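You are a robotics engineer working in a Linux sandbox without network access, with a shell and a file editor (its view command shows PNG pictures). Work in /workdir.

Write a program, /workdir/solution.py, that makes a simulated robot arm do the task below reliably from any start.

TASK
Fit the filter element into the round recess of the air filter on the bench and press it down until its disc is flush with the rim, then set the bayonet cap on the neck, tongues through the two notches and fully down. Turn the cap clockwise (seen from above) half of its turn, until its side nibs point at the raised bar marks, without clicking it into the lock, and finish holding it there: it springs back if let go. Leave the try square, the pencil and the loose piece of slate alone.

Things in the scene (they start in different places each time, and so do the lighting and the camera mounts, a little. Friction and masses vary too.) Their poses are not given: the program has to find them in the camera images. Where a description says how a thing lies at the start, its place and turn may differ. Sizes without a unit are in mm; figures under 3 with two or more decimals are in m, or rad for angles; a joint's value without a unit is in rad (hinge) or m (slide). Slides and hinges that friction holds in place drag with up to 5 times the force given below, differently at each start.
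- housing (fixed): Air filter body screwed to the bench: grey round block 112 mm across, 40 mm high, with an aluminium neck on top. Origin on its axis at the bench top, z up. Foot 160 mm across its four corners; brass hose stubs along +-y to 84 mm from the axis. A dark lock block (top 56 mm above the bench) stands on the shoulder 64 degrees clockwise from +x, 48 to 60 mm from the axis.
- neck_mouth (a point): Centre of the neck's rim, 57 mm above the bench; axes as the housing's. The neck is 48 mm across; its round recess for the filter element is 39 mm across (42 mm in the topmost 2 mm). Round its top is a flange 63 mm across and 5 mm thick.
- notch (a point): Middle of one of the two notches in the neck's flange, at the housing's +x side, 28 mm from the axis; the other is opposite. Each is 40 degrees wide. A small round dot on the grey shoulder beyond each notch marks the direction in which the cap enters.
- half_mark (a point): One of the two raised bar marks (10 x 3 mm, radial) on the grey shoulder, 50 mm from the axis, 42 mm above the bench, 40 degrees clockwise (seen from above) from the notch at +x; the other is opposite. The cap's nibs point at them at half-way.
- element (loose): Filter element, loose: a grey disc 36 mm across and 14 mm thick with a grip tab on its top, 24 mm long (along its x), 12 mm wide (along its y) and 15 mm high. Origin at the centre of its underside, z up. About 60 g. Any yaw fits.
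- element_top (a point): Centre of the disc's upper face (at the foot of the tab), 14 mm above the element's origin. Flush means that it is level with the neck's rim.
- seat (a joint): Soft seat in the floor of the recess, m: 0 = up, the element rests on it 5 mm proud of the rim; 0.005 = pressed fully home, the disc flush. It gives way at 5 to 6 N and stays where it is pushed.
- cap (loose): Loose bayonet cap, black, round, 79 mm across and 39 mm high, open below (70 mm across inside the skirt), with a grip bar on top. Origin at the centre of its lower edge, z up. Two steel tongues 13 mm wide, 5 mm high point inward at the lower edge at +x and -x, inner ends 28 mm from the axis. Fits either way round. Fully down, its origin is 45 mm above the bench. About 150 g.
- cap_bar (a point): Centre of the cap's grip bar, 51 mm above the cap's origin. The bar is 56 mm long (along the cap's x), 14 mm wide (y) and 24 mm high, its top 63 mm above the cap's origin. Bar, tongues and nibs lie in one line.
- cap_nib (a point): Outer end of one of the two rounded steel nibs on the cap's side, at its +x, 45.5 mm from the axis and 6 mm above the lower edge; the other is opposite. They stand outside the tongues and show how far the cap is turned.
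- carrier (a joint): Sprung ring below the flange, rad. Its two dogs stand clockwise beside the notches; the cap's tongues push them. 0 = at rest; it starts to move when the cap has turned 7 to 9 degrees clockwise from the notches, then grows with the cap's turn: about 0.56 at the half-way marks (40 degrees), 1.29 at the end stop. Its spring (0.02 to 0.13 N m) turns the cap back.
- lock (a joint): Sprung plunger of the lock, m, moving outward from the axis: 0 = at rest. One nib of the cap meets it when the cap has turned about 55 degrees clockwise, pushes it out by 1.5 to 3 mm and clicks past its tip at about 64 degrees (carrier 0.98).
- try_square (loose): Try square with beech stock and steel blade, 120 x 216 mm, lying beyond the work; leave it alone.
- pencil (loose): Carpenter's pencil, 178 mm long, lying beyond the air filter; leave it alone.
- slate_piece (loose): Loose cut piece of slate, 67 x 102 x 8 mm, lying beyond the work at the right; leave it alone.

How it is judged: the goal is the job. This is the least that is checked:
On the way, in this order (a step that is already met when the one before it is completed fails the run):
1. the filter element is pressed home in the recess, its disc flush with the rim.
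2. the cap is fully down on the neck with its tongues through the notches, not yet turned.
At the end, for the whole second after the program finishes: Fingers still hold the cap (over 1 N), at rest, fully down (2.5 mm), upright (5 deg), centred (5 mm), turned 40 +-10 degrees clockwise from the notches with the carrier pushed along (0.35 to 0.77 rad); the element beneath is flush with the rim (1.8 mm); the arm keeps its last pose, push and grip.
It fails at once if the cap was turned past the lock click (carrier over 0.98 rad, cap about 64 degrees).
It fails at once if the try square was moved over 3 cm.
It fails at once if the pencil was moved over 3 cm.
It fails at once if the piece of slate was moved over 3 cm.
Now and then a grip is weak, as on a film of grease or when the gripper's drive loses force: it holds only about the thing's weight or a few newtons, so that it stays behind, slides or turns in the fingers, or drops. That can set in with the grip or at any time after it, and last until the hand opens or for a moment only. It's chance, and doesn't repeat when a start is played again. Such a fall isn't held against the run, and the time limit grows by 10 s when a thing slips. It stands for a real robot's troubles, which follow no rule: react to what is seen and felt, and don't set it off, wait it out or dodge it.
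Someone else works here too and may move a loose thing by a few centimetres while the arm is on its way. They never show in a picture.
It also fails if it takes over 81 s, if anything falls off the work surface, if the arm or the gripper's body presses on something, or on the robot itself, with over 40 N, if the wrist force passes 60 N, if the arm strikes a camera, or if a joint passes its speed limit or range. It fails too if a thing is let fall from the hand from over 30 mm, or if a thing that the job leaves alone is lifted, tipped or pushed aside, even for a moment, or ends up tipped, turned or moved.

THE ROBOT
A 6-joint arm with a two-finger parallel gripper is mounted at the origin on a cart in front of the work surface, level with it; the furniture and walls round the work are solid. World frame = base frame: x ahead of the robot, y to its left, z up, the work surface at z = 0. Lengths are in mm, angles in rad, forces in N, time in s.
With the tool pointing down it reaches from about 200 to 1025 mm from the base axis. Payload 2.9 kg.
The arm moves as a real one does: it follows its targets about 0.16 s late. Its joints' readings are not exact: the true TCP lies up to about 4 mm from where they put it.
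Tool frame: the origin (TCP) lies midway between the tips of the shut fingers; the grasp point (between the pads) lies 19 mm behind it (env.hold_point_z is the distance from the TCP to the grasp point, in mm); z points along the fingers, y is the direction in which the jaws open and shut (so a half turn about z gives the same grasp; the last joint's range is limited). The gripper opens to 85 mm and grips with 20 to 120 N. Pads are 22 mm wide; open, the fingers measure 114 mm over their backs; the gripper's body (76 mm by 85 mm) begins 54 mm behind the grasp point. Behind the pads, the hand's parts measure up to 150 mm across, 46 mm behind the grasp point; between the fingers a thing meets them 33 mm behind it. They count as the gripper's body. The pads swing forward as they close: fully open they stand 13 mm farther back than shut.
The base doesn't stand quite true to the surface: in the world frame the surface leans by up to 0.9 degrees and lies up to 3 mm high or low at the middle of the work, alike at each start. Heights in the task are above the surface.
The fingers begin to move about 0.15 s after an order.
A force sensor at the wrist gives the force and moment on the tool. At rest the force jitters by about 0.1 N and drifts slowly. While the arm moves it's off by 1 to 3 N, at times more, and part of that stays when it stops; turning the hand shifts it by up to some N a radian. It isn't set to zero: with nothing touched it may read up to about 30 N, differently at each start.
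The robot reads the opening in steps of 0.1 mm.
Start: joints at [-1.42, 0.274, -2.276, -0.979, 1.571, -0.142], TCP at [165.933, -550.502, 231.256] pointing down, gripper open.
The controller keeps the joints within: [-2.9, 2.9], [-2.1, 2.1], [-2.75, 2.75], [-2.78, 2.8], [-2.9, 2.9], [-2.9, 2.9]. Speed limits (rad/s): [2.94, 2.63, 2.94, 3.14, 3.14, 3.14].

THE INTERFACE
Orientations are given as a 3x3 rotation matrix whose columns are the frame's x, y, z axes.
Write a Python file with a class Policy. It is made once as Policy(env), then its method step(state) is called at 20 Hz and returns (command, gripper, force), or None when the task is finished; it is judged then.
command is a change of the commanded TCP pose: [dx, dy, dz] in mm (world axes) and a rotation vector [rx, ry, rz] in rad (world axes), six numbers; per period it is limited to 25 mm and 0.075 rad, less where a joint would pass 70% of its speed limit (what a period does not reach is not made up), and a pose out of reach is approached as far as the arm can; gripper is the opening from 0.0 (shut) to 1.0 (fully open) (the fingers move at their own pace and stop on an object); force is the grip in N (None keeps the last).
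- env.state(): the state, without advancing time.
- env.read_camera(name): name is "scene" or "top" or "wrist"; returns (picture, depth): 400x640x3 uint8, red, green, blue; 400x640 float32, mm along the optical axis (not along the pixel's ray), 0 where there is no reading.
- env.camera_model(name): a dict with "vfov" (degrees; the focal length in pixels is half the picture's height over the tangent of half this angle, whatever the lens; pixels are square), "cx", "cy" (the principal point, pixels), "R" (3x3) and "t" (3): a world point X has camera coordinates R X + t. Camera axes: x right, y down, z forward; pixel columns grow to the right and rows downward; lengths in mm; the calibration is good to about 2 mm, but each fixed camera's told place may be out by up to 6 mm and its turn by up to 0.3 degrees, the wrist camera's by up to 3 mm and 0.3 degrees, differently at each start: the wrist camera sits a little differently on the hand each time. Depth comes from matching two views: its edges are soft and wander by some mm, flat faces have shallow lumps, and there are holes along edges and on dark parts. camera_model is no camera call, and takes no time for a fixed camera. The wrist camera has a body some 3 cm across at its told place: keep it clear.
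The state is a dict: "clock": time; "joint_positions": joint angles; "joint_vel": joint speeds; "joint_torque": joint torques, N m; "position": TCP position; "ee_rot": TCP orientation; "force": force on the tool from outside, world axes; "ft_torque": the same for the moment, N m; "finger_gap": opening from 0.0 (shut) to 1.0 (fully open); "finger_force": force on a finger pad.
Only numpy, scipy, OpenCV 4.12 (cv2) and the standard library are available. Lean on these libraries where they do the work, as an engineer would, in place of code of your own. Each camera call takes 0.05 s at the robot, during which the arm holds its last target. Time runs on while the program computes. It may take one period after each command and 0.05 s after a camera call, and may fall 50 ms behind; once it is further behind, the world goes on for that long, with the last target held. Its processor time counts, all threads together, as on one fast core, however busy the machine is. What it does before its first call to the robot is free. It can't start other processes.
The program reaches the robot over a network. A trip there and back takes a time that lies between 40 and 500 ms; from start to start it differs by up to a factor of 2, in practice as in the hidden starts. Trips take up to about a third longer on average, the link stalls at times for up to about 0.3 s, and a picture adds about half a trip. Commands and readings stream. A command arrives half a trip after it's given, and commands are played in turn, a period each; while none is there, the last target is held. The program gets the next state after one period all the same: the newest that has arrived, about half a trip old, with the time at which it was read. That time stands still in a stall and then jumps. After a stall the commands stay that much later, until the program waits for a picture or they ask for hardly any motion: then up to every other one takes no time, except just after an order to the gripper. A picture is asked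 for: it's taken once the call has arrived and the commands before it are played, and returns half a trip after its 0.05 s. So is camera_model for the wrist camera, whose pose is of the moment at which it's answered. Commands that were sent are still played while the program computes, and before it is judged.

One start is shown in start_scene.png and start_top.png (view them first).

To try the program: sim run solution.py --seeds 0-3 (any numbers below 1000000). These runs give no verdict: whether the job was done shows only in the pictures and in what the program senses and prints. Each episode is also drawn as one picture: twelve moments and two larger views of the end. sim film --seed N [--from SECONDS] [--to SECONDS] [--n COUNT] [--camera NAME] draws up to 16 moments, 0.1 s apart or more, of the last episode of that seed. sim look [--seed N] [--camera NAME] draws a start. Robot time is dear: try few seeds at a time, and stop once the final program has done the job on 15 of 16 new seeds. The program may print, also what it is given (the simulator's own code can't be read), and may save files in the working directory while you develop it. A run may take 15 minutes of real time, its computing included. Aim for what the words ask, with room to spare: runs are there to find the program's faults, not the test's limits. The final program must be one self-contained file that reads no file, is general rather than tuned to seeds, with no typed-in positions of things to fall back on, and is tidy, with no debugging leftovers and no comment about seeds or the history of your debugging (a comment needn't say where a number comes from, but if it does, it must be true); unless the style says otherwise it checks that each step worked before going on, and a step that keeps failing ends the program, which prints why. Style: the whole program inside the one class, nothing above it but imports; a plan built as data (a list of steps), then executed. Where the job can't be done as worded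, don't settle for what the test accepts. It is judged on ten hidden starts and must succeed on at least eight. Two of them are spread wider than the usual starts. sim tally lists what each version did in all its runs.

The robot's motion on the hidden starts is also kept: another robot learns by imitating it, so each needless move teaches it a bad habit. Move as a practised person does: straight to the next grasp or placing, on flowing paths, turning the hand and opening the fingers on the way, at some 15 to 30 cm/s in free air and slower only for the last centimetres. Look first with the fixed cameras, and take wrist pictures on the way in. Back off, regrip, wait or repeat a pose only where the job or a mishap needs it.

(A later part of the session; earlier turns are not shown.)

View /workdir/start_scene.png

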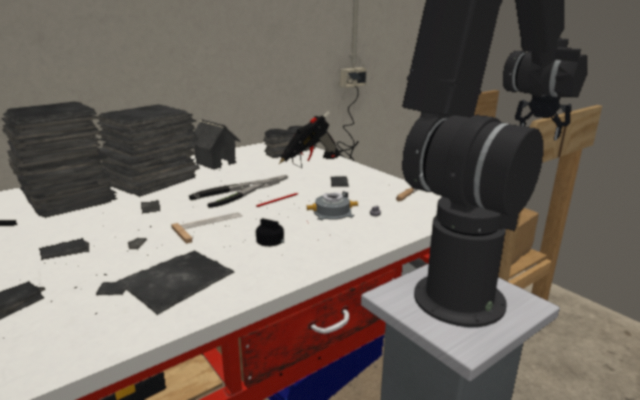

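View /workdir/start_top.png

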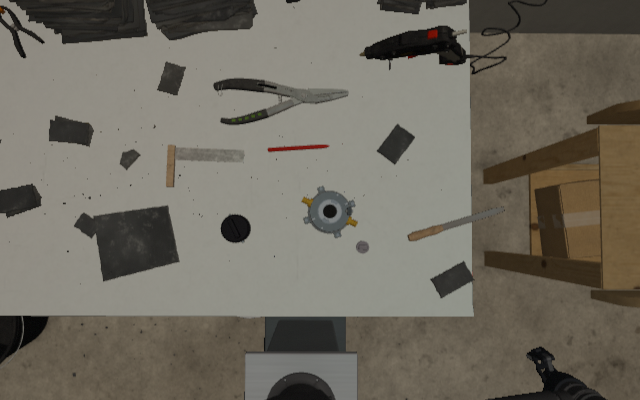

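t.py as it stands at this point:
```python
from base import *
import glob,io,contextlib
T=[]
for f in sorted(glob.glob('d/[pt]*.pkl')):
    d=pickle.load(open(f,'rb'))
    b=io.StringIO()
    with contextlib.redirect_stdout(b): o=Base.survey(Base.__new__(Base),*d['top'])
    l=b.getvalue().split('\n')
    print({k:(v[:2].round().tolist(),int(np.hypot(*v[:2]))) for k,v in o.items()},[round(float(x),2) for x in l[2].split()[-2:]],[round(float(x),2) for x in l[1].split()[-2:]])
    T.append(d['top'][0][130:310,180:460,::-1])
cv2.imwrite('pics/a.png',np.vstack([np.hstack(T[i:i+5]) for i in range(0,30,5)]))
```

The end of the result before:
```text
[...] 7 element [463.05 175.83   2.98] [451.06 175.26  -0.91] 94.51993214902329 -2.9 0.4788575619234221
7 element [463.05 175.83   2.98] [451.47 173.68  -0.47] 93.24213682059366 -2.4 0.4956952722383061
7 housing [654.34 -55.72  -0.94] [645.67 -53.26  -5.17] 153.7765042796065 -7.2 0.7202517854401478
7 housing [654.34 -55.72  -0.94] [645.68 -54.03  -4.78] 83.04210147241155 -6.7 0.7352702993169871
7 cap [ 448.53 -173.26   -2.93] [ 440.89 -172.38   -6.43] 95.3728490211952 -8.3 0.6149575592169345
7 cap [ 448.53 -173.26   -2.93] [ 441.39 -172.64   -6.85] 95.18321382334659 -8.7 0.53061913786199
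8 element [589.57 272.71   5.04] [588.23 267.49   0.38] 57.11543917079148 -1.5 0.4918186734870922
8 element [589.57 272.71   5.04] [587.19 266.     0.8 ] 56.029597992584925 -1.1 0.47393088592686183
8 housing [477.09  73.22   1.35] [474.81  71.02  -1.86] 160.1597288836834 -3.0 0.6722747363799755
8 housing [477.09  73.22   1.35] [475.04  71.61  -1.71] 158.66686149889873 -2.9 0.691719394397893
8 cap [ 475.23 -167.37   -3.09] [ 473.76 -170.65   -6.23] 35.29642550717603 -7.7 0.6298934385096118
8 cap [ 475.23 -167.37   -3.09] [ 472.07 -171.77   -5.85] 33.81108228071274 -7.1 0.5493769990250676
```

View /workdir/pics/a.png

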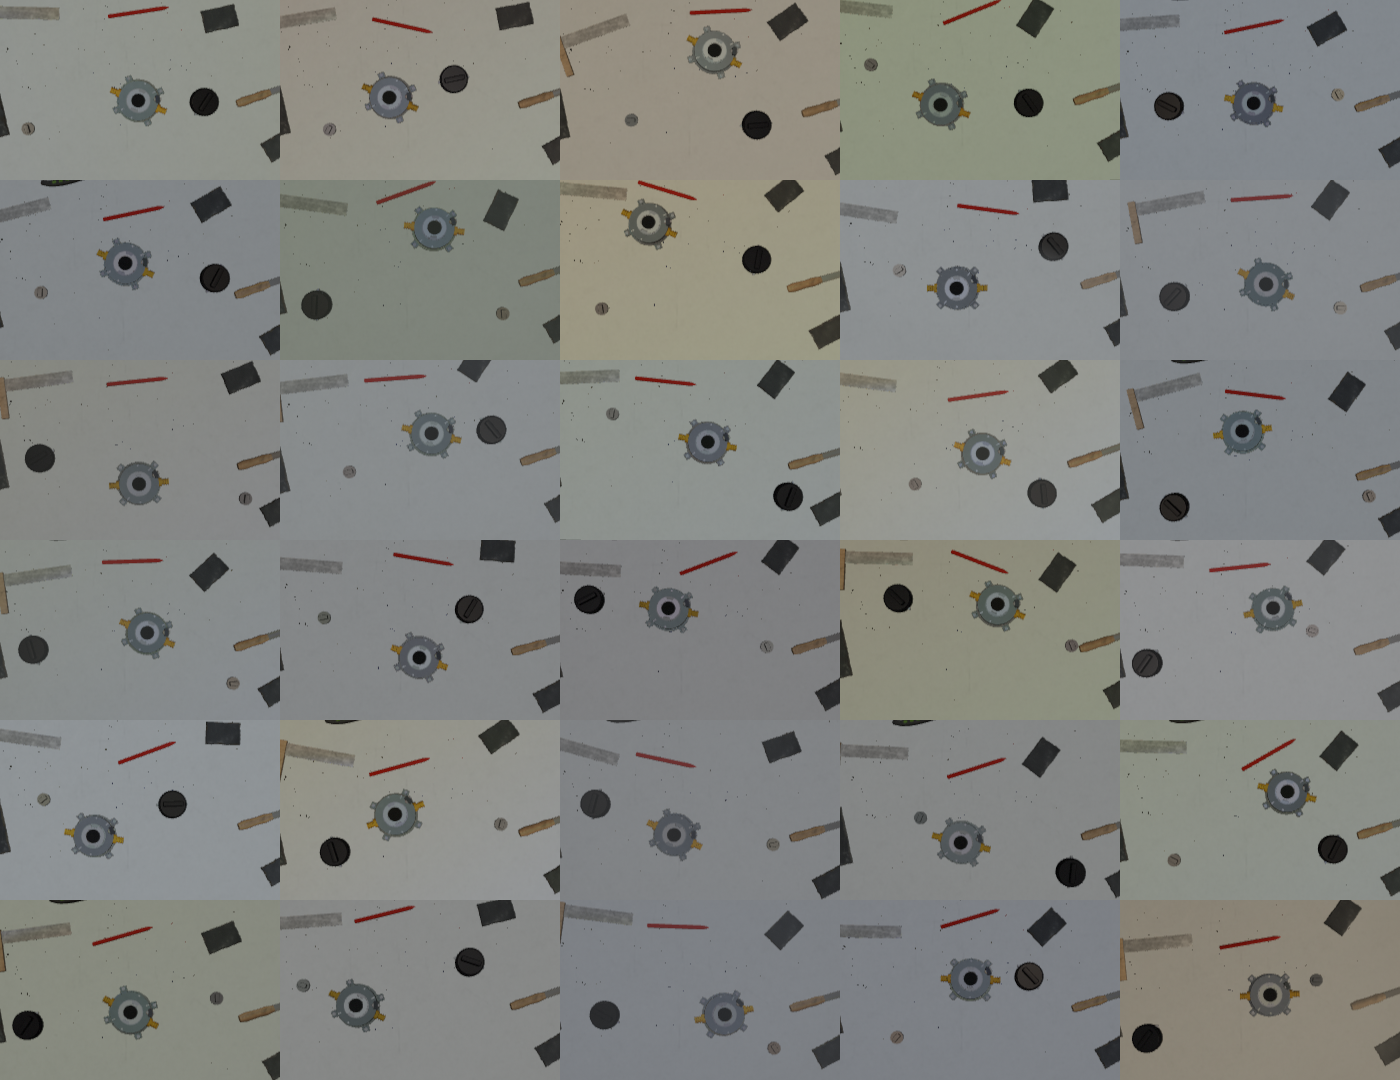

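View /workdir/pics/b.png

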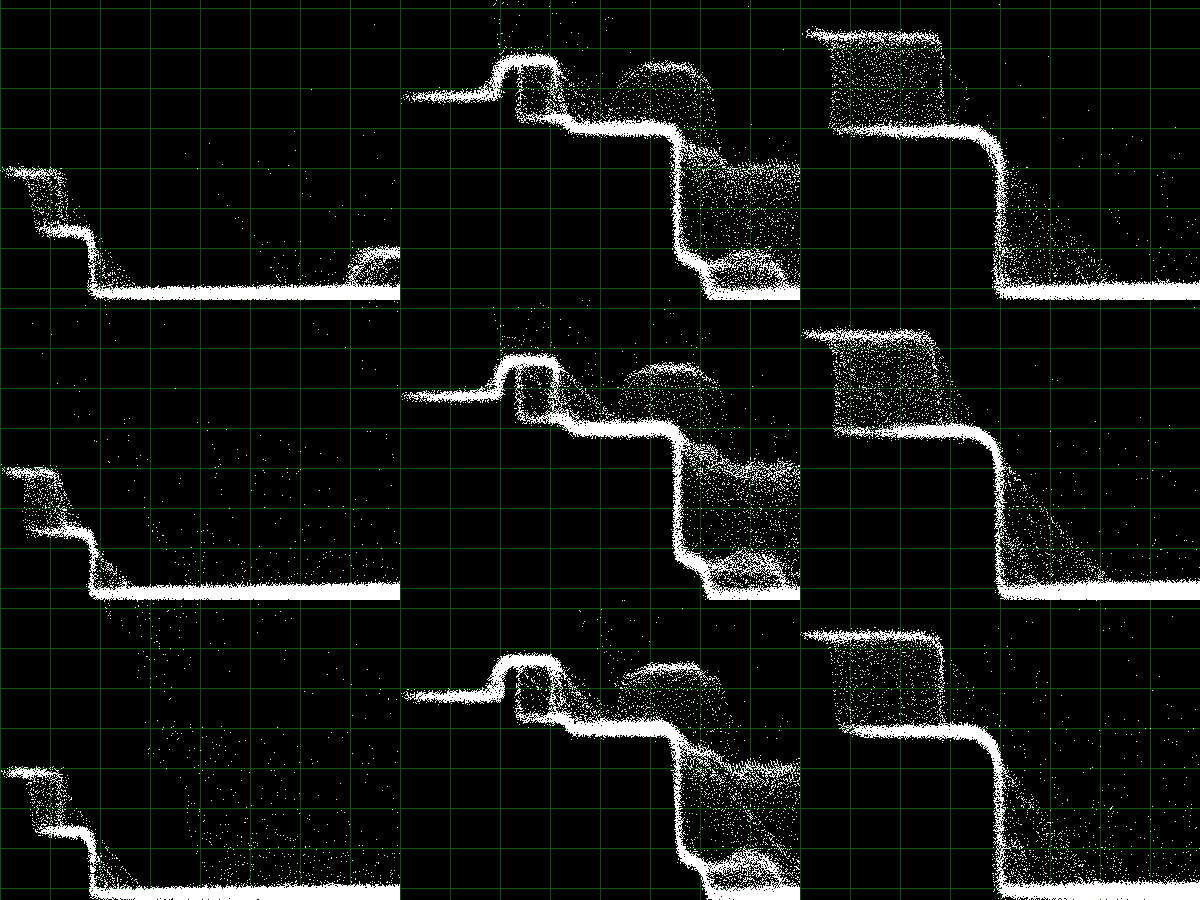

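```bash
cd /workdir; cat > solution.py <<'E'
import cv2
import numpy as np
from scipy.ndimage import gaussian_filter1d
from scipy.optimize import least_squares
from scipy.spatial.transform import Rotation


class Policy:
    """Fits the filter element, sets the bayonet cap on and holds it half turned.

    Poses are 4x4 matrices, lengths mm. The top camera finds the things roughly; their exact
    poses, on the bench and in the hand, come from fitting their shapes to wrist depth pictures.
    Every step of the plan is a generator that yields one command per period.
    """

    class Setback(Exception):
        """A step did not work; `resume` names the step to go on from, if not the plan's own."""

        def __init__(self, why, resume=None):
            super().__init__(why)
            self.resume = resume

    DT = 0.05
    TRIES = 4
    STROKE = 85.0
    DOWN = np.diag([1.0, -1.0, -1.0, 1.0])
    RIM = 57.0
    HALF_TURN = np.radians(40)
    AREA = ((270.0, 780.0), (-450.0, 480.0))
    CELL = 3.0
    RADIUS = {"housing": 56.0, "element": 18.0, "cap": 39.5}
    HEIGHT = {"housing": 57.0, "element": 29.0, "cap": 63.0}
    # body: height of the round part; handle: half length and half width of the tab or bar;
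    # grip: height of the fingertips on the part; above and home: height of its origin in the
    # housing's frame for the last picture and when fitted.
    PARTS = {
        "element": dict(body=14.0, handle=(12.0, 6.0), grip=18.0, opening=30.0, force=50.0,
                        above=80.0, home=43.0),
        "cap": dict(body=39.0, handle=(28.0, 7.0), grip=44.0, opening=40.0, force=70.0,
                    above=86.0, home=45.0),
    }

    def __init__(self, env):
        self.env = env
        self.state = env.state()
        self.target = self.tool()
        self.opening, self.grip_force = self.STROKE, 40.0
        self.lens = env.camera_model("wrist")
        self.hand_eye = np.linalg.inv(self.target) @ self.camera_pose(self.lens)
        self.poses = {}
        self.bench = None
        self.in_hand = None
        self.lean = 0.0
        self.forces = []
        # name, action, its arguments, the step to go back to after a setback
        plan = [
            ("survey", self.survey, (), "survey"),
            ("pick element", self.pick, ("element",), "pick element"),
            ("bring element", self.bring, ("element",), "pick element"),
            ("press element", self.press_element, (), "bring element"),
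            ("pick cap", self.pick, ("cap",), "pick cap"),
            ("bring cap", self.bring, ("cap",), "pick cap"),
            ("set cap", self.set_cap, (), "bring cap"),
            ("turn cap", self.turn_cap, (), "turn cap"),
        ]
        self.commands = self.execute(plan)

    def step(self, state):
        self.state = state
        self.forces = self.forces[-3:] + [state["force"]]
        command = next(self.commands, None)
        if command is None:
            return None
        return command, self.opening / self.STROKE, self.grip_force

    def execute(self, plan):
        names = [entry[0] for entry in plan]
        setbacks = dict.fromkeys(names, 0)
        index = 0
        while index < len(plan):
            name, action, arguments, fallback = plan[index]
            try:
                yield from action(*arguments)
                index += 1
            except self.Setback as setback:
                setbacks[name] += 1
                print(f"{self.state['clock']:.1f} s, {name}: {setback}")
                if setbacks[name] >= self.TRIES:
                    print(f"Giving up: '{name}' failed {self.TRIES} times.")
                    return
                index = names.index(setback.resume or fallback)
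        print("Done: the cap is held at the half-way marks.")

    # ------------------------------------------------------------------ steps

    def survey(self):
        """Find the three things from above and choose the hand's lean for work at the housing."""
        self.look_from_above(("housing", "cap", "element"))
        housing = self.poses["housing"]
        housing = self.poses["housing"] = self.facing(housing, self.azimuth(housing) + 0.2)
        nearer = self.shift(*(-15 * housing[:2, 3] / np.hypot(*housing[:2, 3])), 0) @ housing
        for self.lean in np.radians(np.arange(0, 17, 2)):
            if all(self.reachable(nearer @ self.shift(z=45, yaw=-turn) @ self.grasp("cap"))
                   for turn in (0, self.HALF_TURN)):
                break
        yield from ()

    def pick(self, name):
        part = self.PARTS[name]
        self.opening, self.grip_force = part["opening"], part["force"]
        housing = self.poses["housing"]
        pose = self.poses[name]
        pose = self.facing(pose, (self.azimuth(pose) + self.yaw(housing)) / 2)
        view = pose @ self.shift(-20, 0, self.HEIGHT[name] + 35 - part["grip"]) @ self.grasp(name)
        yield from self.move(view, self.way_over(view))
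        points = yield from self.look()
        pose = self.poses[name] = self.facing(self.locate(name, points), self.yaw(self.target))
        hold = pose @ self.grasp(name)
        over = (pose @ self.shift(z=self.HEIGHT[name] + 8))[:3, 3]
        yield from self.move(hold, [over], speed=90, turned_by=0.6)
        yield from self.settle()
        self.opening = 0.0
        yield from self.fingers_stop()
        if not self.holding(name):
            raise self.Setback(f"the fingers closed to {self.gap():.1f} mm")
        self.in_hand = np.linalg.inv(self.tool()) @ pose

    def bring(self, name):
        part = self.PARTS[name]
        back = -22 if name == "element" else 0
        view = self.poses["housing"] @ self.shift(back, 0, part["above"]) @ self.grasp(name)
        yield from self.move(view, self.way_over(view), watch=lambda: not self.holding(name))
        if not self.holding(name):
            raise self.Setback("lost it")
        points = yield from self.look()
        self.in_hand = self.locate_in_hand(name, points)
        if name == "element":
            self.poses["housing"] = self.locate_housing(points)

    def press_element(self):
        yield from self.insert("element", 14.0)
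        self.opening = self.PARTS["element"]["opening"]
        points = yield from self.look()
        yield from self.fingers_stop()
        self.in_hand = None

    def set_cap(self):
        yield from self.insert("cap", 8.0)
        points = yield from self.look()

    def turn_cap(self):
        housing = self.poses["housing"]
        start = np.linalg.inv(housing) @ self.target
        for share in self.profile(self.HALF_TURN / 0.7, 0.35):
            yield self.command(housing @ self.shift(yaw=-share * self.HALF_TURN) @ start)
        points = yield from self.look()

    def insert(self, name, push):
        housing, part = self.poses["housing"], self.PARTS[name]
        hand = np.linalg.inv(self.in_hand)
        rest = np.mean(self.forces, axis=0)
        over = housing @ self.shift(z=part["above"] - 10) @ hand
        yield from self.move(housing @ self.shift(z=self.RIM + 4) @ hand, [over[:3, 3]],
                             speed=70, turned_by=0.5)
        up = housing[:3, 2]
        for _ in range(200):
            force = self.state["force"] - rest
            lead = up @ (self.state["position"] - self.target[:3, 3])
            if force @ up > push:
                break
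            yield self.command(self.shift(*(-up * np.clip(2.0 - lead, 0, 0.5))) @ self.target)
        for _ in range(12):
            yield np.zeros(6)

    # ------------------------------------------------------------------ geometry

    @staticmethod
    def shift(x=0.0, y=0.0, z=0.0, roll=0.0, pitch=0.0, yaw=0.0):
        """The pose with this translation and rotation vector."""
        pose = np.eye(4)
        pose[:3, :3] = cv2.Rodrigues(np.array([roll, pitch, yaw], float))[0]
        pose[:3, 3] = x, y, z
        return pose

    @staticmethod
    def local(pose, points):
        return (points - pose[:3, 3]) @ pose[:3, :3]

    @staticmethod
    def yaw(pose):
        return np.arctan2(pose[1, 0], pose[0, 0])

    @staticmethod
    def azimuth(pose):
        return np.arctan2(pose[1, 3], pose[0, 3])

    def facing(self, pose, yaw):
        """Of the two equal ways round of a thing, the one nearer to this yaw."""
        return pose if np.cos(self.yaw(pose) - yaw) >= 0 else pose @ self.shift(yaw=np.pi)

    def grasp(self, name):
        """The tool's pose in the frame of the part that it holds."""
        height = self.PARTS[name]["grip"] + 8 * np.sin(self.lean)
        return self.shift(z=height, pitch=self.lean) @ self.DOWN

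    @staticmethod
    def reachable(tool):
        """Whether the elbow stays clear of its limit, which it meets close to the base."""
        axis = tool[:3, 2]
        wrist = tool[:3, 3] - 226.9 * axis
        radius = np.hypot(*wrist[:2])
        heading = np.arctan2(wrist[1], wrist[0]) - np.arcsin(81.6 / radius)
        pitch = np.arctan2(axis[0] * np.cos(heading) + axis[1] * np.sin(heading), -axis[2])
        out = np.sqrt(radius ** 2 - 81.6 ** 2) - 240.7 * np.cos(pitch)
        high = wrist[2] - 321.5 - 240.7 * np.sin(pitch)
        return out > 0 and np.hypot(out, high) > 188

    def within_reach(self, tool):
        """The pose with the fingers leant towards the base as far as the elbow needs."""
        heading = self.azimuth(tool)
        nudge = self.shift(roll=-0.002 * np.sin(heading), pitch=0.002 * np.cos(heading))
        tool = tool.copy()
        for _ in range(200):
            if self.reachable(tool):
                break
            tool[:3, :3] = nudge[:3, :3] @ tool[:3, :3]
        return tool

    # ------------------------------------------------------------------ motion

    def tool(self):
        pose = np.eye(4)
        pose[:3, :3], pose[:3, 3] = self.state["ee_rot"], self.state["position"]
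        return pose

    def gap(self):
        return self.state["finger_gap"] * self.STROKE

    def holding(self, name):
        return abs(self.gap() - 2 * self.PARTS[name]["handle"][1]) < 4

    def command(self, pose):
        pose = self.within_reach(pose)
        turn = Rotation.from_matrix(pose[:3, :3] @ self.target[:3, :3].T).as_rotvec()
        change = np.r_[pose[:3, 3] - self.target[:3, 3], turn]
        self.target = pose
        return change

    def profile(self, cruise, ramp):
        """Shares of a way, one per period: `cruise` seconds at full speed, with smooth ends."""
        total = max(cruise, ramp) + ramp
        times = np.arange(0.5, np.ceil(total / self.DT)) * self.DT
        speed = np.sin(np.pi / 2 * np.minimum(np.minimum(times, times[::-1]) / ramp, 1)) ** 2
        return np.cumsum(speed) / speed.sum()

    def way_over(self, goal):
        """Corners of a way to the goal that leaves upwards and passes over the housing."""
        start, end = self.target[:3, 3], goal[:3, 3]
        housing = self.poses["housing"][:3, 3]
        near = [np.hypot(*(point - housing)[:2]) for point in (start, end)]
        corners = []
        if start[2] < end[2] + 30:
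            top = max(start[2] + 40, end[2]) if near[0] < 130 else start[2] + 30
            corners.append(np.r_[start[:2], top])
        if near[0] > 130 > near[1]:
            corners.append(np.r_[housing[:2] + (start - housing)[:2] * 120 / near[0], end[2]])
        return corners

    def move(self, goal, corners=(), speed=280.0, turned_by=0.95, watch=None):
        """Flow through rounded corners to the goal; stop early if `watch` says so."""
        start = self.target
        knots = np.array([start[:3, 3], *corners, goal[:3, 3]])
        along = np.r_[0, np.cumsum(np.linalg.norm(np.diff(knots, axis=0), axis=1) + 1e-6)]
        path = np.column_stack([np.interp(np.linspace(0, along[-1], 200), along, k)
                                for k in knots.T])
        radii = np.hypot(*path[:, :2].T)
        least = np.linspace(min(radii[0], 450), min(radii[-1], 450), 200)
        if along[-1] > 150:
            path[:, :2] *= np.maximum(least / radii, 1)[:, None]
        path = np.pad(path, ((60, 60), (0, 0)), "reflect", reflect_type="odd")
        path = gaussian_filter1d(path, 12, axis=0)[60:-60]
        along = np.r_[0, np.cumsum(np.linalg.norm(np.diff(path, axis=0), axis=1) + 1e-9)]
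        swing = (self.yaw(goal) - self.azimuth(goal) + np.pi) % (2 * np.pi) + self.azimuth(goal)
        swing -= (self.yaw(start) - self.azimuth(start) + np.pi) % (2 * np.pi) + self.azimuth(start)
        rest = (self.shift(yaw=swing) @ start)[:3, :3].T @ goal[:3, :3]
        rest = Rotation.from_matrix(rest).as_rotvec()
        angle = abs(swing) + np.linalg.norm(rest)
        cruise = max(along[-1] / speed, angle / turned_by / 0.9)
        for share in self.profile(cruise, 0.55 if along[-1] > 100 else 0.35):
            if watch and watch():
                return
            turned = np.sin(np.pi / 2 * min(share / turned_by, 1))
            pose = self.shift(yaw=swing * turned) @ start @ self.shift(0, 0, 0, *(rest * turned))
            pose[:3, 3] = [np.interp(share * along[-1], along, k) for k in path.T]
            yield self.command(pose)

    def settle(self):
        """Wait until the arm has caught up with its target."""
        for count in range(24):
            behind = np.linalg.norm(self.state["position"] - self.target[:3, 3])
            still = np.abs(self.state["joint_vel"]).max() < 0.025
            if count >= 2 and still and (behind < 2.0 or count > 12):
                return
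            yield np.zeros(6)

    def fingers_stop(self):
        """Wait until the fingers have carried out their last order."""
        before = last = self.gap()
        clock = self.state["clock"]
        for count in range(30):
            yield np.zeros(6)
            if self.state["clock"] > clock:
                stopped = abs(self.gap() - last) < 0.3 and abs(last - before) > 1
                if stopped or abs(self.gap() - self.opening) < 3:
                    return
                clock, last = self.state["clock"], self.gap()

    # ------------------------------------------------------------------ vision

    @staticmethod
    def camera_pose(model):
        pose = np.eye(4)
        pose[:3, :3], pose[:3, 3] = model["R"].T, -model["R"].T @ model["t"]
        return pose

    @staticmethod
    def cloud(depth, model, pose):
        """World points of all pixels that have a depth."""
        focal = depth.shape[0] / 2 / np.tan(np.radians(model["vfov"]) / 2)
        rows, columns = np.nonzero(depth)
        rays = np.column_stack([(columns - model["cx"]) / focal, (rows - model["cy"]) / focal,
                                np.ones(len(rows))])
        return rays * depth[rows, columns, None] @ pose[:3, :3].T + pose[:3, 3]

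    def look(self):
        """Take a wrist picture and return its points."""
        yield from self.settle()
        _, depth = self.env.read_camera("wrist")
        self.state = self.env.state()
        self.target = self.tool()
        return self.cloud(depth, self.lens, self.tool() @ self.hand_eye)

    def distance(self, name, points):
        """Signed distance from a thing's surface of points given in its own frame."""
        x, y, z = np.moveaxis(points, -1, 0)
        radius = np.hypot(x, y)

        def solid(*beyond):
            outside = np.sqrt(sum(np.maximum(b, 0) ** 2 for b in beyond))
            return outside + np.minimum(np.maximum.reduce(beyond), 0)

        if name != "housing":
            part = self.PARTS[name]
            fillet = 4.0 if name == "cap" else 0.5
            body = solid(radius - self.RADIUS[name] + fillet, z - part["body"] + fillet) - fillet
            handle = solid(abs(x) - part["handle"][0], abs(y) - part["handle"][1],
                           z - self.HEIGHT[name], 5 - z)
            return np.minimum(np.maximum(body, -z), handle)
        notch = (np.radians(20) - np.arctan2(abs(y), abs(x))) * radius
        flange = solid(radius - 31.5, abs(z - 54.5) - 2.5, notch)
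        neck = np.minimum(flange, solid(radius - 24, z - self.RIM))
        recess = np.minimum(solid(radius - 19.5, 48 - z), solid(radius - 21, 55 - z))
        return np.minimum.reduce([np.maximum(neck, -recess),
                                  solid(radius - 56, z - 40),
                                  solid(radius - 33, z - 43),
                                  solid(np.hypot(x, z - 22) - 8.5, abs(y) - 84)])

    def fit(self, name, points, pose, spread):
        """Refine a pose; `spread` says how far each of its six coordinates may plausibly be off.

        Returns the pose and the number of points that lie on the thing's surface.
        """
        spread = np.array(spread, float)
        near = points[abs(self.distance(name, self.local(pose, points))) < 7]
        if len(near) < 50:
            return pose, 0
        some = near[::len(near) // 1500 + 1]

        def misfit(change):
            errors = self.distance(name, self.local(pose @ self.shift(*change * spread), some))
            return np.r_[errors / np.sqrt(1 + errors ** 2 / 2), change]

        change = least_squares(misfit, np.zeros(6), method="lm", ftol=1e-4, max_nfev=120).x
        pose = pose @ self.shift(*change * spread)
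        return pose, int((abs(self.distance(name, self.local(pose, near))) < 1.5).sum())

    def fit_bench(self, points):
        """Coefficients of the bench's plane z = a x + b y + c."""
        (near, far), (right, left) = self.AREA
        x, y, z = points[::11].T
        inside = (x > near) & (x < far) & (y > right) & (y < left) & (abs(z) < 30)
        terms, z = np.column_stack([x, y, np.ones(len(x))])[inside], z[inside]
        level = z < np.percentile(z, 70)
        for _ in range(6):
            plane = np.linalg.lstsq(terms[level], z[level], rcond=None)[0]
            errors = abs(z - terms @ plane)
            level = errors < 3 * np.median(errors[level]) + 0.5
        return plane

    def height_map(self, points, plane):
        """Mean height over the bench in each cell of the work area, and which cells were seen."""
        heights = points[:, 2] - points[:, :2] @ plane[:2] - plane[2]
        shape = [int((high - low) / self.CELL) for low, high in self.AREA]
        cells = np.rint((points[:, :2] - np.array(self.AREA)[:, 0]) / self.CELL).astype(int)
        keep = np.all((cells >= 0) & (cells < shape), axis=1) & (heights > -25) & (heights < 85)
        cells = np.ravel_multi_index(cells[keep].T, shape)
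        count = np.bincount(cells, minlength=np.prod(shape)).reshape(shape)
        total = np.bincount(cells, heights[keep], np.prod(shape)).reshape(shape)
        return (total / np.maximum(count, 1)).astype(np.float32), (count > 0).astype(np.float32)

    def match(self, name, heights, seen, plane, blur, penalty=0.0):
        """The pose at which a thing standing on the bench best explains a height map."""
        size = int((90 if name == "housing" else self.RADIUS[name] + 9) / self.CELL)
        x, y = np.mgrid[-size:size + 1, -size:size + 1] * self.CELL
        levels = np.arange(1.0, 64, 2)
        grid = np.stack(np.broadcast_arrays(x[..., None], y[..., None], levels), axis=-1)
        relief = ((self.distance(name, grid) < 0) * (levels + 1)).max(axis=-1).astype(np.float32)
        relief = cv2.GaussianBlur(relief, (0, 0), blur / self.CELL)
        yaws = np.arange(-90, 90, 5)
        turned = np.array([cv2.warpAffine(relief, cv2.getRotationMatrix2D((size, size), float(a), 1),
                                          relief.shape) for a in yaws])
        window = (np.hypot(x, y) <= size * self.CELL).astype(np.float32)
        mean = turned.mean(axis=0) * window

        def gather(image, kernel):
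            return cv2.filter2D(image, -1, kernel, borderType=cv2.BORDER_CONSTANT)

        expected = gather(seen, mean ** 2)
        cost = gather(seen * heights ** 2, window) - 2 * gather(seen * heights, mean) + expected
        prior = 0.1 * (mean ** 2).sum()
        cost = (cost + prior) / (expected + prior) + penalty
        row, column = np.unravel_index(cost.argmin(), cost.shape)
        patch, weight = (cv2.getRectSubPix(image, relief.shape, (float(column), float(row)))
                         for image in (heights, seen))
        yaw = yaws[((turned - patch) ** 2 * weight * window).sum(axis=(1, 2)).argmin()]
        place = np.array(self.AREA)[:, 0] + self.CELL * np.array([row, column])
        pose = self.shift(*place, place @ plane[:2] + plane[2], plane[1], -plane[0])
        return pose @ self.shift(yaw=np.radians(yaw)), cost[row, column]

    def look_from_above(self, names):
        _, depth = self.env.read_camera("top")
        model = self.env.camera_model("top")
        points = self.cloud(depth, model, self.camera_pose(model))
        plane = self.fit_bench(points)
        heights, seen = self.height_map(points, plane)
        eye = self.camera_pose(model)[:3, 3]
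        for name in names:
            pose, cost = self.match(name, heights, seen, plane, 5.0)
            # The bench lies at z = 0: sliding along the ray takes out the depth's scale error.
            middle = plane @ [500, 0, 1]
            pose[:3, 3] += (eye - pose[:3, 3]) * -middle / (eye[2] - middle)
            self.poses[name] = pose

    def beyond_fingers(self, points):
        return points[self.local(self.tool(), points)[:, 2] > 6]

    def locate(self, name, points):
        points = self.beyond_fingers(points)
        plane = self.fit_bench(points)
        heights, seen = self.height_map(points, plane)
        cells = np.indices(heights.shape).T * self.CELL + np.array(self.AREA)[:, 0]
        away = np.linalg.norm(cells - self.poses[name][:2, 3], axis=-1).T
        pose, cost = self.match(name, heights, seen, plane, 2.0, away / 1000)
        points = points[points[:, 2] - points[:, :2] @ plane[:2] - plane[2] > 4]
        pose, support = self.fit(name, points, pose, (5, 5, 2, 0.003, 0.003, 0.3))
        return pose

    def locate_housing(self, points):
        points = points[self.local(self.tool(), points)[:, 2] > 24]
        plane = self.fit_bench(points)
        heights, seen = self.height_map(points, plane)
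        pose, cost = self.match("housing", heights, seen, plane, 2.0)
        pose = self.facing(pose, self.yaw(self.poses["housing"]))
        points = points[points[:, 2] - points[:, :2] @ plane[:2] - plane[2] > 13]
        for _ in range(2):
            pose, support = self.fit("housing", points, pose, (5, 5, 2, 0.003, 0.003, 0.1))
        return pose

    def locate_in_hand(self, name, points):
        points = self.local(self.tool(), points)
        x, y, z = points.T
        points = points[((z > 3) | (x > 17)) & (z < 70) & (np.hypot(x, y) < 70)]
        pose = np.linalg.inv(self.grasp(name))
        for _ in range(2):
            pose, support = self.fit(name, points, pose, (5, 5, 5, 0.001, 0.02, 0.001))
        return pose
E
cat > devtail.py <<'E'

import pickle as _pk, time as _time
_Base=Policy
class Policy(_Base):
    def __init__(s, env):
        s._log=[]; s._pics=[]; s._ev=[]
        outer=s
        class E:
            hold_point_z=env.hold_point_z
            def state(self): return env.state()
            def camera_model(self,n):
                m=env.camera_model(n); outer._ev.append(('model',n,m)); return m
            def read_camera(self,n):
                r=env.read_camera(n); outer._pics.append(dict(cam=n,im=r[0],dp=r[1],st=env.state(),poses={k:v.copy() for k,v in outer.poses.items()},in_hand=outer.in_hand,lean=outer.lean,tag=outer._tag)); return r
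        s._tag=''
        for n in ['survey','pick','bring','press_element','set_cap','turn_cap']:
            def wrap(f,n=n):
                def g(*a):
                    s._tag=' '.join((n,)+a); print(f"[{s.state['clock']:.2f}] {s._tag}")
                    return (yield from f(*a))
                return g
            setattr(s,n,wrap(getattr(s,n)))
        for n in ['locate','locate_housing','locate_in_hand','locate_fitted','locate_fallen']:
            def wrap(f,n=n):
                def g(*a,**k):
                    t=_time.process_time(); r=f(*a,**k); p=r[0] if isinstance(r,tuple) else r
                    if p is not None:
                        s._pics[-1].setdefault('res',[]).append((n,a[0] if isinstance(a[0],str) else 'housing',p))
                        q=p@s.DOWN if n=='locate_in_hand' else p
                        print('   ',n,q[:3,3].round(1),np.degrees(Rotation.from_matrix(q[:3,:3]).as_euler('xyz')).round(1),f'{_time.process_time()-t:.2f}s')
                    return r
                return g
            if hasattr(s,n): setattr(s,n,wrap(getattr(s,n)))
        super().__init__(E())
        s._id=abs(int(s.state['force'][0]*1e4)); print('id',s._id)
    def _save(s):
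        _pk.dump(dict(log=s._log,pics=s._pics,ev=s._ev,he=s.hand_eye,lens=s.lens,poses=s.poses),open(f'/workdir/d/e{s._id}.pkl','wb'))
    def step(s,st):
        try: r=super().step(st)
        except Exception: s._save(); raise
        s._log.append((dict(st),s.target.copy(),s.opening,s._tag))
        if r is None: print('lean',np.degrees(s.lean)); s._save()
        return r
E
cat > t.py <<'E'
import pickle,glob,numpy as np,time,cv2
from solution import Policy
np.set_printoptions(precision=1,suppress=True,linewidth=200)
log,pics=pickle.load(open('d/r6.pkl','rb'))
for st,*_ in log[35:85:5]:
    T=np.eye(4);T[:3,:3]=st['ee_rot'];T[:3,3]=st['position'];print(round(st['joint_positions'][2],3),Policy.reachable(T),end='; ')
print()
W=pickle.load(open('d/p0.pkl','rb'))
class E:
    def __init__(s,d): s.d=d
    def state(s): return s.d['state']
    def camera_model(s,n): return (s.d if n in s.d else W)[n][2]
    def read_camera(s,n): return s.d[n][:2]
T=[]
for f in sorted(glob.glob('d/[pt]*.pkl')):
    d=pickle.load(open(f,'rb')); p=Policy(E(d)); t=time.process_time(); list(p.survey()); t=time.process_time()-t
    im=cv2.resize(d['top'][0][...,::-1],None,fx=2,fy=2,interpolation=cv2.INTER_CUBIC); m=d['top'][2]; F=200/np.tan(np.radians(m['vfov']/2))
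    row=[]
    for n,P in p.poses.items():
        def pr(x):
            c=m['R']@(P@np.r_[x,p.HEIGHT[n]*.7,1])[:3]+m['t'];return (int(2*(c[0]/c[2]*F+m['cx'])+.5),int(2*(c[1]/c[2]*F+m['cy'])+.5))
        R=p.RADIUS[n]
        for s in (1,-1): cv2.line(im,pr([s*R,0]),pr([s*(R+15),0]),(0,0,255),1)
        u,v=pr([0,0]);w={'housing':60,'cap':45,'element':30}[n]
        row.append(cv2.resize(im[v-w:v+w,u-w:u+w],(130,130)))
    T.append(np.hstack(row)); print(round(t,2),np.degrees(p.lean).round(),end=' | ')
T+=[T[0]*0]*2
cv2.imwrite('pics/a.png',np.vstack([np.hstack(T[i:i+4]) for i in range(0,32,4)]))
E
python3 t.py
```

View /workdir/pics/a.png

```text
-2.642 True; -2.734 True; -2.75 False; -2.751 False; -2.751 False; -2.751 False; -2.751 False; -2.75 False; -2.722 True; -2.677 True; 
1.36 0.0 | 0.96 0.0 | 0.76 0.0 | 0.72 0.0 | 0.8 0.0 | 0.72 0.0 | 1.11 0.0 | 0.98 0.0 | 0.66 0.0 | 0.66 0.0 | 1.0 8.0 | 1.62 0.0 | 0.64 0.0 | 0.6 0.0 | 0.88 0.0 | 0.94 0.0 | 0.67 0.0 | 0.68 0.0 | 1.01 0.0 | 1.14 0.0 | 0.75 0.0 | 0.79 0.0 | 0.74 0.0 | 1.03 0.0 | 0.69 0.0 | 0.64 0.0 | 1.2 0.0 | 0.77 0.0 | 0.65 0.0 | 1.02 0.0 |
```

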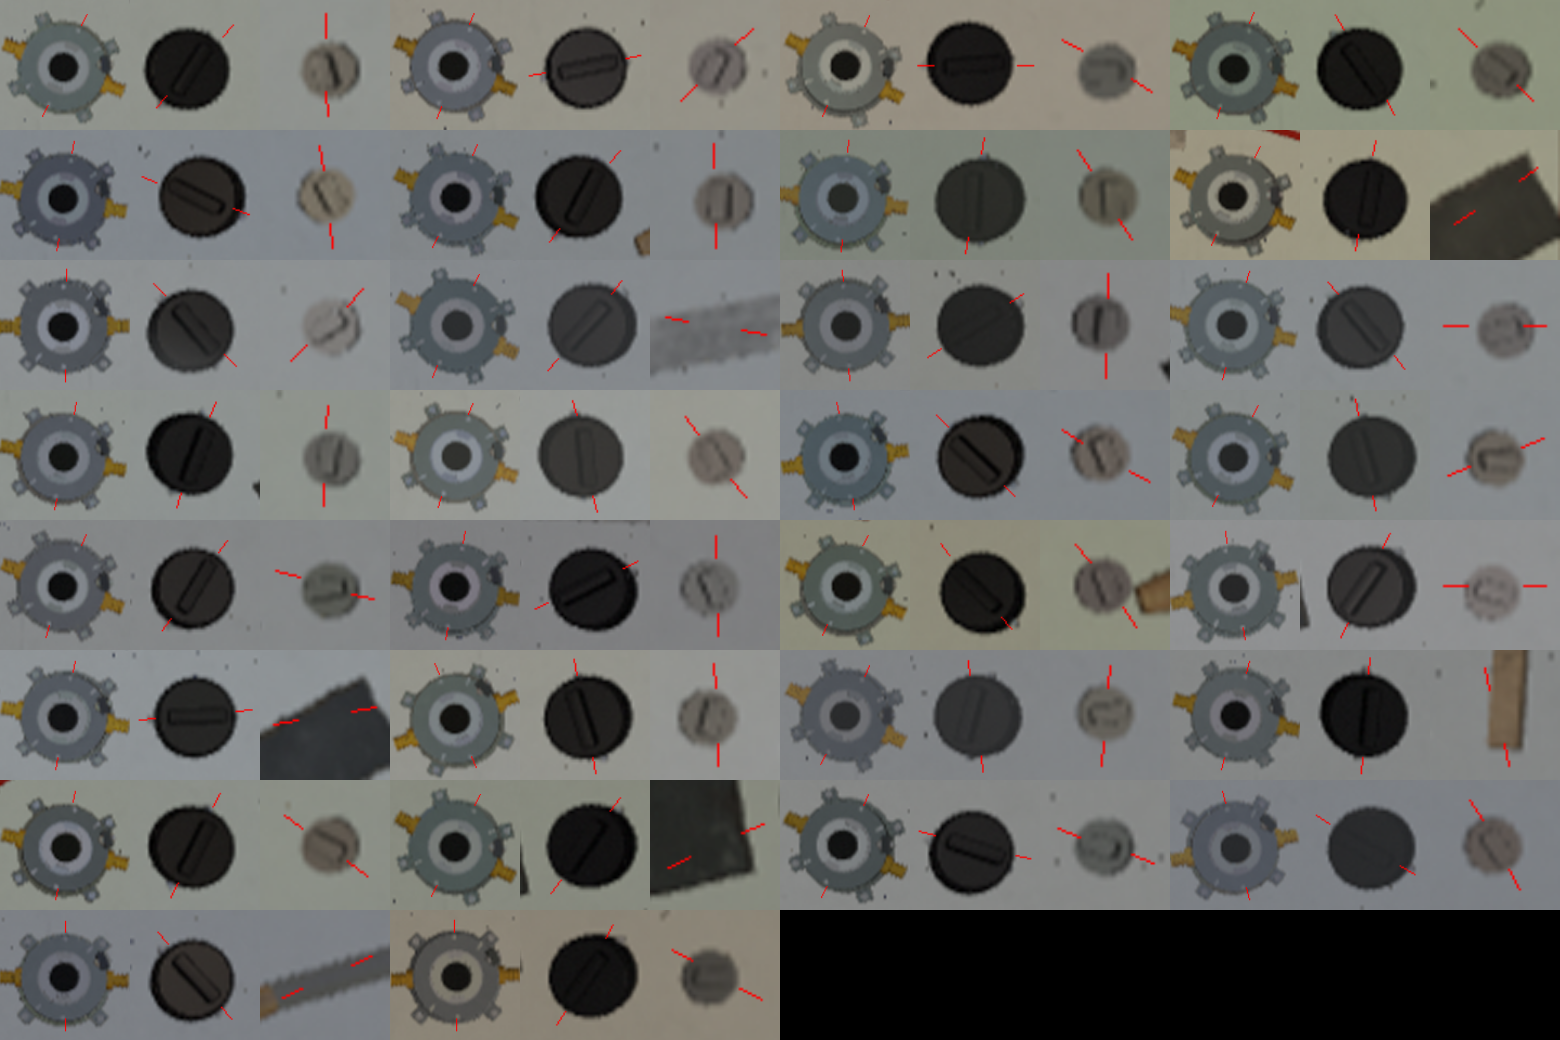

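```bash
cd /workdir; python3 - <<'E'
s=open('solution.py').read()
a=s.index("    def match(self"); b=s.index("    def beyond_fingers")
s=s[:a]+'''    def reliefs(self, name, blur):
        """A thing's blurred height map at each of YAWS, and the round window that holds it."""
        size = int((90 if name == "housing" else self.RADIUS[name] + 9) / self.CELL)
        x, y = np.mgrid[-3 * size - 1:3 * size + 2, -3 * size - 1:3 * size + 2] * self.CELL / 3
        levels = np.arange(0.5, 64)
        grid = np.stack(np.broadcast_arrays(x[..., None], y[..., None], levels), axis=-1)
        relief = ((self.distance(name, grid) < 0) * levels).max(axis=-1).astype(np.float32)
        relief = cv2.GaussianBlur(relief, (0, 0), 3 * blur / self.CELL)
        turned = np.array([rotate(relief, yaw, reshape=False, order=1) for yaw in self.YAWS])
        window = (np.hypot(x, y) <= size * self.CELL).astype(np.float32)[1::3, 1::3]
        return turned[:, 1::3, 1::3] * window, window

    def match(self, templates, heights, seen, plane, penalty):
        """The pose at which a thing standing on the bench best explains a height map."""
        turned, window = templates
        mean = turned.mean(axis=0)

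        def gather(image, kernel):
            return cv2.filter2D(image, -1, kernel, borderType=cv2.BORDER_CONSTANT)

        expected = gather(seen, mean ** 2)
        cost = gather(seen * heights ** 2, window) - 2 * gather(seen * heights, mean) + expected
        prior = 0.1 * (mean ** 2).sum()
        cost = (cost + prior) / (expected + prior) + penalty
        row, column = np.unravel_index(cost.argmin(), cost.shape)
        patch, weight = (cv2.getRectSubPix(image, window.shape, (float(column), float(row)))
                         for image in (heights, seen))
        yaw = self.YAWS[((turned - patch) ** 2 * weight * window).sum(axis=(1, 2)).argmin()]
        place = self.cells[row, column]
        pose = self.shift(*place, place @ plane[:2] + plane[2], plane[1], -plane[0])
        self.dbg = cost
        return pose @ self.shift(yaw=np.radians(yaw)), cost[row, column]

    def roundness(self, picture, model, plane):
        """For each cell, from 0 to 1: how clearly the element's outline shows all round it."""
        focal = picture.shape[0] / 2 / np.tan(np.radians(model["vfov"]) / 2)
        optics = np.array([[focal, 0, model["cx"]], [0, focal, model["cy"]], [0, 0, 1]])
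        level = np.array([[1, 0, 0], [0, 1, 0], plane + [0, 0, 10], [0, 0, 1]])
        projection = optics @ np.column_stack([model["R"], model["t"]]) @ level
        picture = np.log(picture.astype(np.float32) + 8)

        def ring(radius, angle):
            x, y = self.cells[0, 0] + radius * np.array([np.cos(angle), np.sin(angle)])
            grid = [[0, self.CELL, x], [self.CELL, 0, y], [0, 0, 1]]
            return cv2.warpPerspective(picture, projection @ grid, self.cells.shape[1::-1],
                                       flags=cv2.INTER_LINEAR | cv2.WARP_INVERSE_MAP)

        steps = [cv2.transform(cv2.absdiff(ring(14, angle), ring(23, angle)), np.ones((1, 3)))
                 for angle in np.arange(12) * np.pi / 6]
        clear = np.minimum(np.array(steps) / 0.15, 1).mean(axis=0) ** 3
        return cv2.dilate(clear, np.ones((3, 3)))

    def look_from_above(self, names):
        picture, depth = self.env.read_camera("top")
        model = self.env.camera_model("top")
        eye = self.camera_pose(model)
        points = self.cloud(depth, model, eye)
        plane = self.fit_bench(points)
        heights, seen = self.height_map(points, plane)
        # The bench's middle lies at z = 0, which gives the error in the depth's scale.
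        scale = eye[2, 3] / (eye[2, 3] - plane @ [500, 0, 1])
        for name in names:
            penalty = 0.0
            if name == "element":
                penalty = 0.5 * (1 - self.roundness(picture, model, plane))
            pose, cost = self.match(self.far[name], heights, seen, plane, penalty)
            pose[:3, 3] = eye[:3, 3] + (pose[:3, 3] - eye[:3, 3]) * scale
            self.poses[name] = pose

'''+s[b:]
s=s.replace("import gaussian_filter1d","import gaussian_filter1d, rotate")
s=s.replace("    CELL = 3.0\n","    CELL = 3.0\n    YAWS = np.arange(-90, 90, 5)\n")
s=s.replace("        self.env = env\n",'''        cv2.setNumThreads(1)
        self.cells = np.dstack(np.meshgrid(*(np.arange(*span, self.CELL) for span in self.AREA),
                                           indexing="ij"))
        self.far = {name: self.reliefs(name, 6.0) for name in self.RADIUS}
        self.near = {name: self.reliefs(name, 1.5) for name in self.RADIUS}
        self.env = env
''')
s=s.replace("shape = [int((high - low) / self.CELL) for low, high in self.AREA]","shape = self.cells.shape[:2]")
s=s.replace("np.rint((points[:, :2] - np.array(self.AREA)[:, 0])","np.rint((points[:, :2] - self.cells[0, 0])")
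s=s.replace('''        cells = np.indices(heights.shape).T * self.CELL + np.array(self.AREA)[:, 0]
        away = np.linalg.norm(cells - self.poses[name][:2, 3], axis=-1).T
        pose, cost = self.match(name, heights, seen, plane, 2.0, away / 1000)''','''        away = np.linalg.norm(self.cells - self.poses[name][:2, 3], axis=-1)
        pose, cost = self.match(self.near[name], heights, seen, plane, away / 1000)''')
s=s.replace('self.match("housing", heights, seen, plane, 2.0)','self.match(self.near["housing"], heights, seen, plane, 0.0)')
s=s.replace('''        return (points - pose[:3, 3]) @ pose[:3, :3]''','''        return cv2.transform(points[None], np.linalg.inv(pose)[:3])[0]''')
s=s.replace('''        return rays * depth[rows, columns, None] @ pose[:3, :3].T + pose[:3, 3]''','''        return cv2.transform((rays * depth[rows, columns, None])[None], pose[:3])[0]''')
s=s.replace("heights = points[:, 2] - points[:, :2] @ plane[:2] - plane[2]","heights = self.over(plane, points)")
s=s.replace("points[:, 2] - points[:, :2] @ plane[:2] - plane[2]","self.over(plane, points)")
s=s.replace("    def height_map(",'''    @staticmethod
    def over(plane, points):
        return points[:, 2] - plane[0] * points[:, 0] - plane[1] * points[:, 1] - plane[2]

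    def height_map(''')
open('solution.py','w').write(s)
s=open('t.py').read()
s=s.replace("print(round(t,2),np.degrees(p.lean).round(),end=' | ')","c=p.dbg.copy();r,q=np.unravel_index(c.argmin(),c.shape);m=c.min();c[r-12:r+12,q-12:q+12]=9;print(round(t,2),round(float(m),2),round(float(c.min()),2),end=' | ')")
open('t.py','w').write(s)
E
python3 t.py
```

View /workdir/pics/a.png

```text
-2.642 True; -2.734 True; -2.75 False; -2.751 False; -2.751 False; -2.751 False; -2.751 False; -2.75 False; -2.722 True; -2.677 True; 
0.23 0.29 0.46 | 0.22 0.23 0.39 | 0.23 0.21 0.4 | 0.24 0.22 0.42 | 0.22 0.29 0.45 | 0.2 0.25 0.44 | 0.21 0.3 0.42 | 0.28 0.33 0.43 | 0.24 0.33 0.47 | 0.22 0.42 0.54 | 0.21 0.25 0.47 | 0.22 0.23 0.47 | 0.22 0.24 0.42 | 0.23 0.29 0.58 | 0.24 0.2 0.42 | 0.2 0.28 0.44 | 0.23 0.21 0.39 | 0.21 0.26 0.4 | 0.24 0.29 0.49 | 0.22 0.24 0.46 | 0.25 0.46 0.49 | 0.22 0.27 0.4 | 0.21 0.26 0.48 | 0.19 0.4 0.43 | 0.25 0.22 0.5 | 0.24 0.4 0.43 | 0.26 0.24 0.35 | 0.23 0.26 0.49 | 0.23 0.39 0.46 | 0.17 0.28 0.46 |
```

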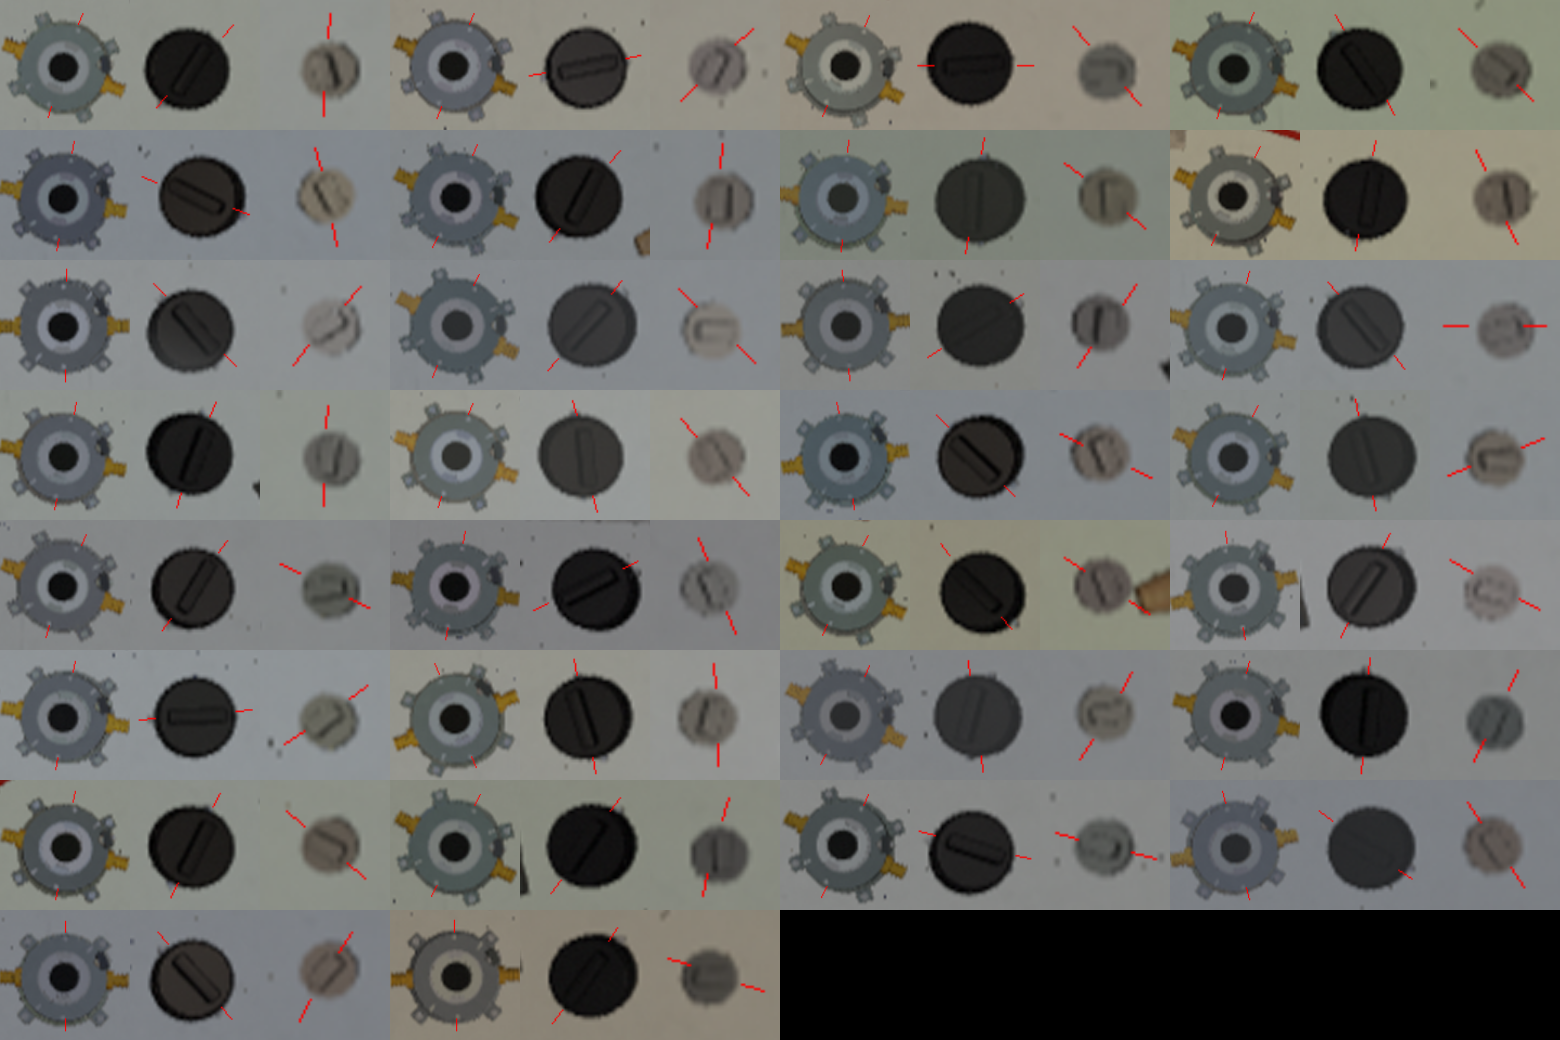

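```bash
cd /workdir; python3 - <<'E'
s=open('solution.py').read()
a=s.index("        steps = [cv2.transform"); b=s.index("        return cv2.dilate(clear")
s=s[:a]+'''        inner = ring(12, 0)
        angles = np.arange(12) * np.pi / 6
        inner = np.mean([ring(13, angle) for angle in angles[::2]], axis=0)
        outer = np.array([ring(24, angle) for angle in angles])
        bench = np.median(inner[::4, ::4], axis=(0, 1))
        contrast = np.einsum("ijk->ij", abs(inner - bench))
        steps = np.einsum("aijk->aij", abs(outer - inner))
        clear = np.minimum(steps / np.maximum(0.75 * contrast, 0.12), 1).mean(axis=0) ** 4
        clear *= np.minimum(contrast / 0.12, 1)
'''.replace("        inner = ring(12, 0)\n","")+s[b:]
s=s.replace("penalty = 0.5 * (1 - self.roundness(picture, model, plane))","penalty = 0.8 * (1 - self.roundness(picture, model, plane))")
s=s.replace("self.reliefs(name, 6.0)","self.reliefs(name, 8.0)")
open('solution.py','w').write(s)
s=open('t.py').read()
s=s.replace("round(float(c.min()),2),end","round(float(c.min()),2),p.cells[np.unravel_index(c.argmin(),c.shape)],end")
open('t.py','w').write(s)
E
python3 t.py
```

```text
-2.642 True; -2.734 True; -2.75 False; -2.751 False; -2.751 False; -2.751 False; -2.751 False; -2.75 False; -2.722 True; -2.677 True; 
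0.19 0.3 0.36 [ 354. -378.] | 0.26 0.35 0.4 [ 762. -333.] | 0.19 0.28 0.44 [ 735. -219.] | 0.18 0.32 0.38 [ 753. -189.] | 0.17 0.33 0.33 [ 522. -429.] | 0.17 0.36 0.4 [726. 378.] | 0.17 0.39 0.42 [738. 384.] | 0.25 0.42 0.43 [768. 279.] | 0.17 0.36 0.41 [702.  12.] | 0.24 0.41 0.41 [ 402. -438.] | 0.55 0.33 0.33 [ 315. -420.] | 0.2 0.32 0.36 [ 411. -441.] | 0.21 0.33 0.34 [735. 294.] | 0.16 0.36 0.4 [438. 138.] | 0.17 0.29 0.36 [ 765. -282.] | 0.21 0.28 0.38 [702. 336.] | 0.15 0.29 0.33 [ 519. -435.] | 0.22 0.33 0.36 [723. 258.] | 0.23 0.41 0.41 [762. 336.] | 0.24 0.36 0.37 [ 534. -180.] | 0.17 0.4 0.42 [747. 369.] | 0.2 0.35 0.35 [663. 105.] | 0.23 0.33 0.39 [ 750. -318.] | 0.18 0.35 0.35 [ 519. -438.] | 0.23 0.31 0.43 [ 354. -381.] | 0.18 0.39 0.4 [ 333. -387.] | 0.23 0.33 0.33 [ 522. -429.] | 0.22 0.35 0.38 [ 699. -249.] | 0.22 0.38 0.38 [ 528. -429.] | 0.23 0.38 0.42 [552. 432.] |
```

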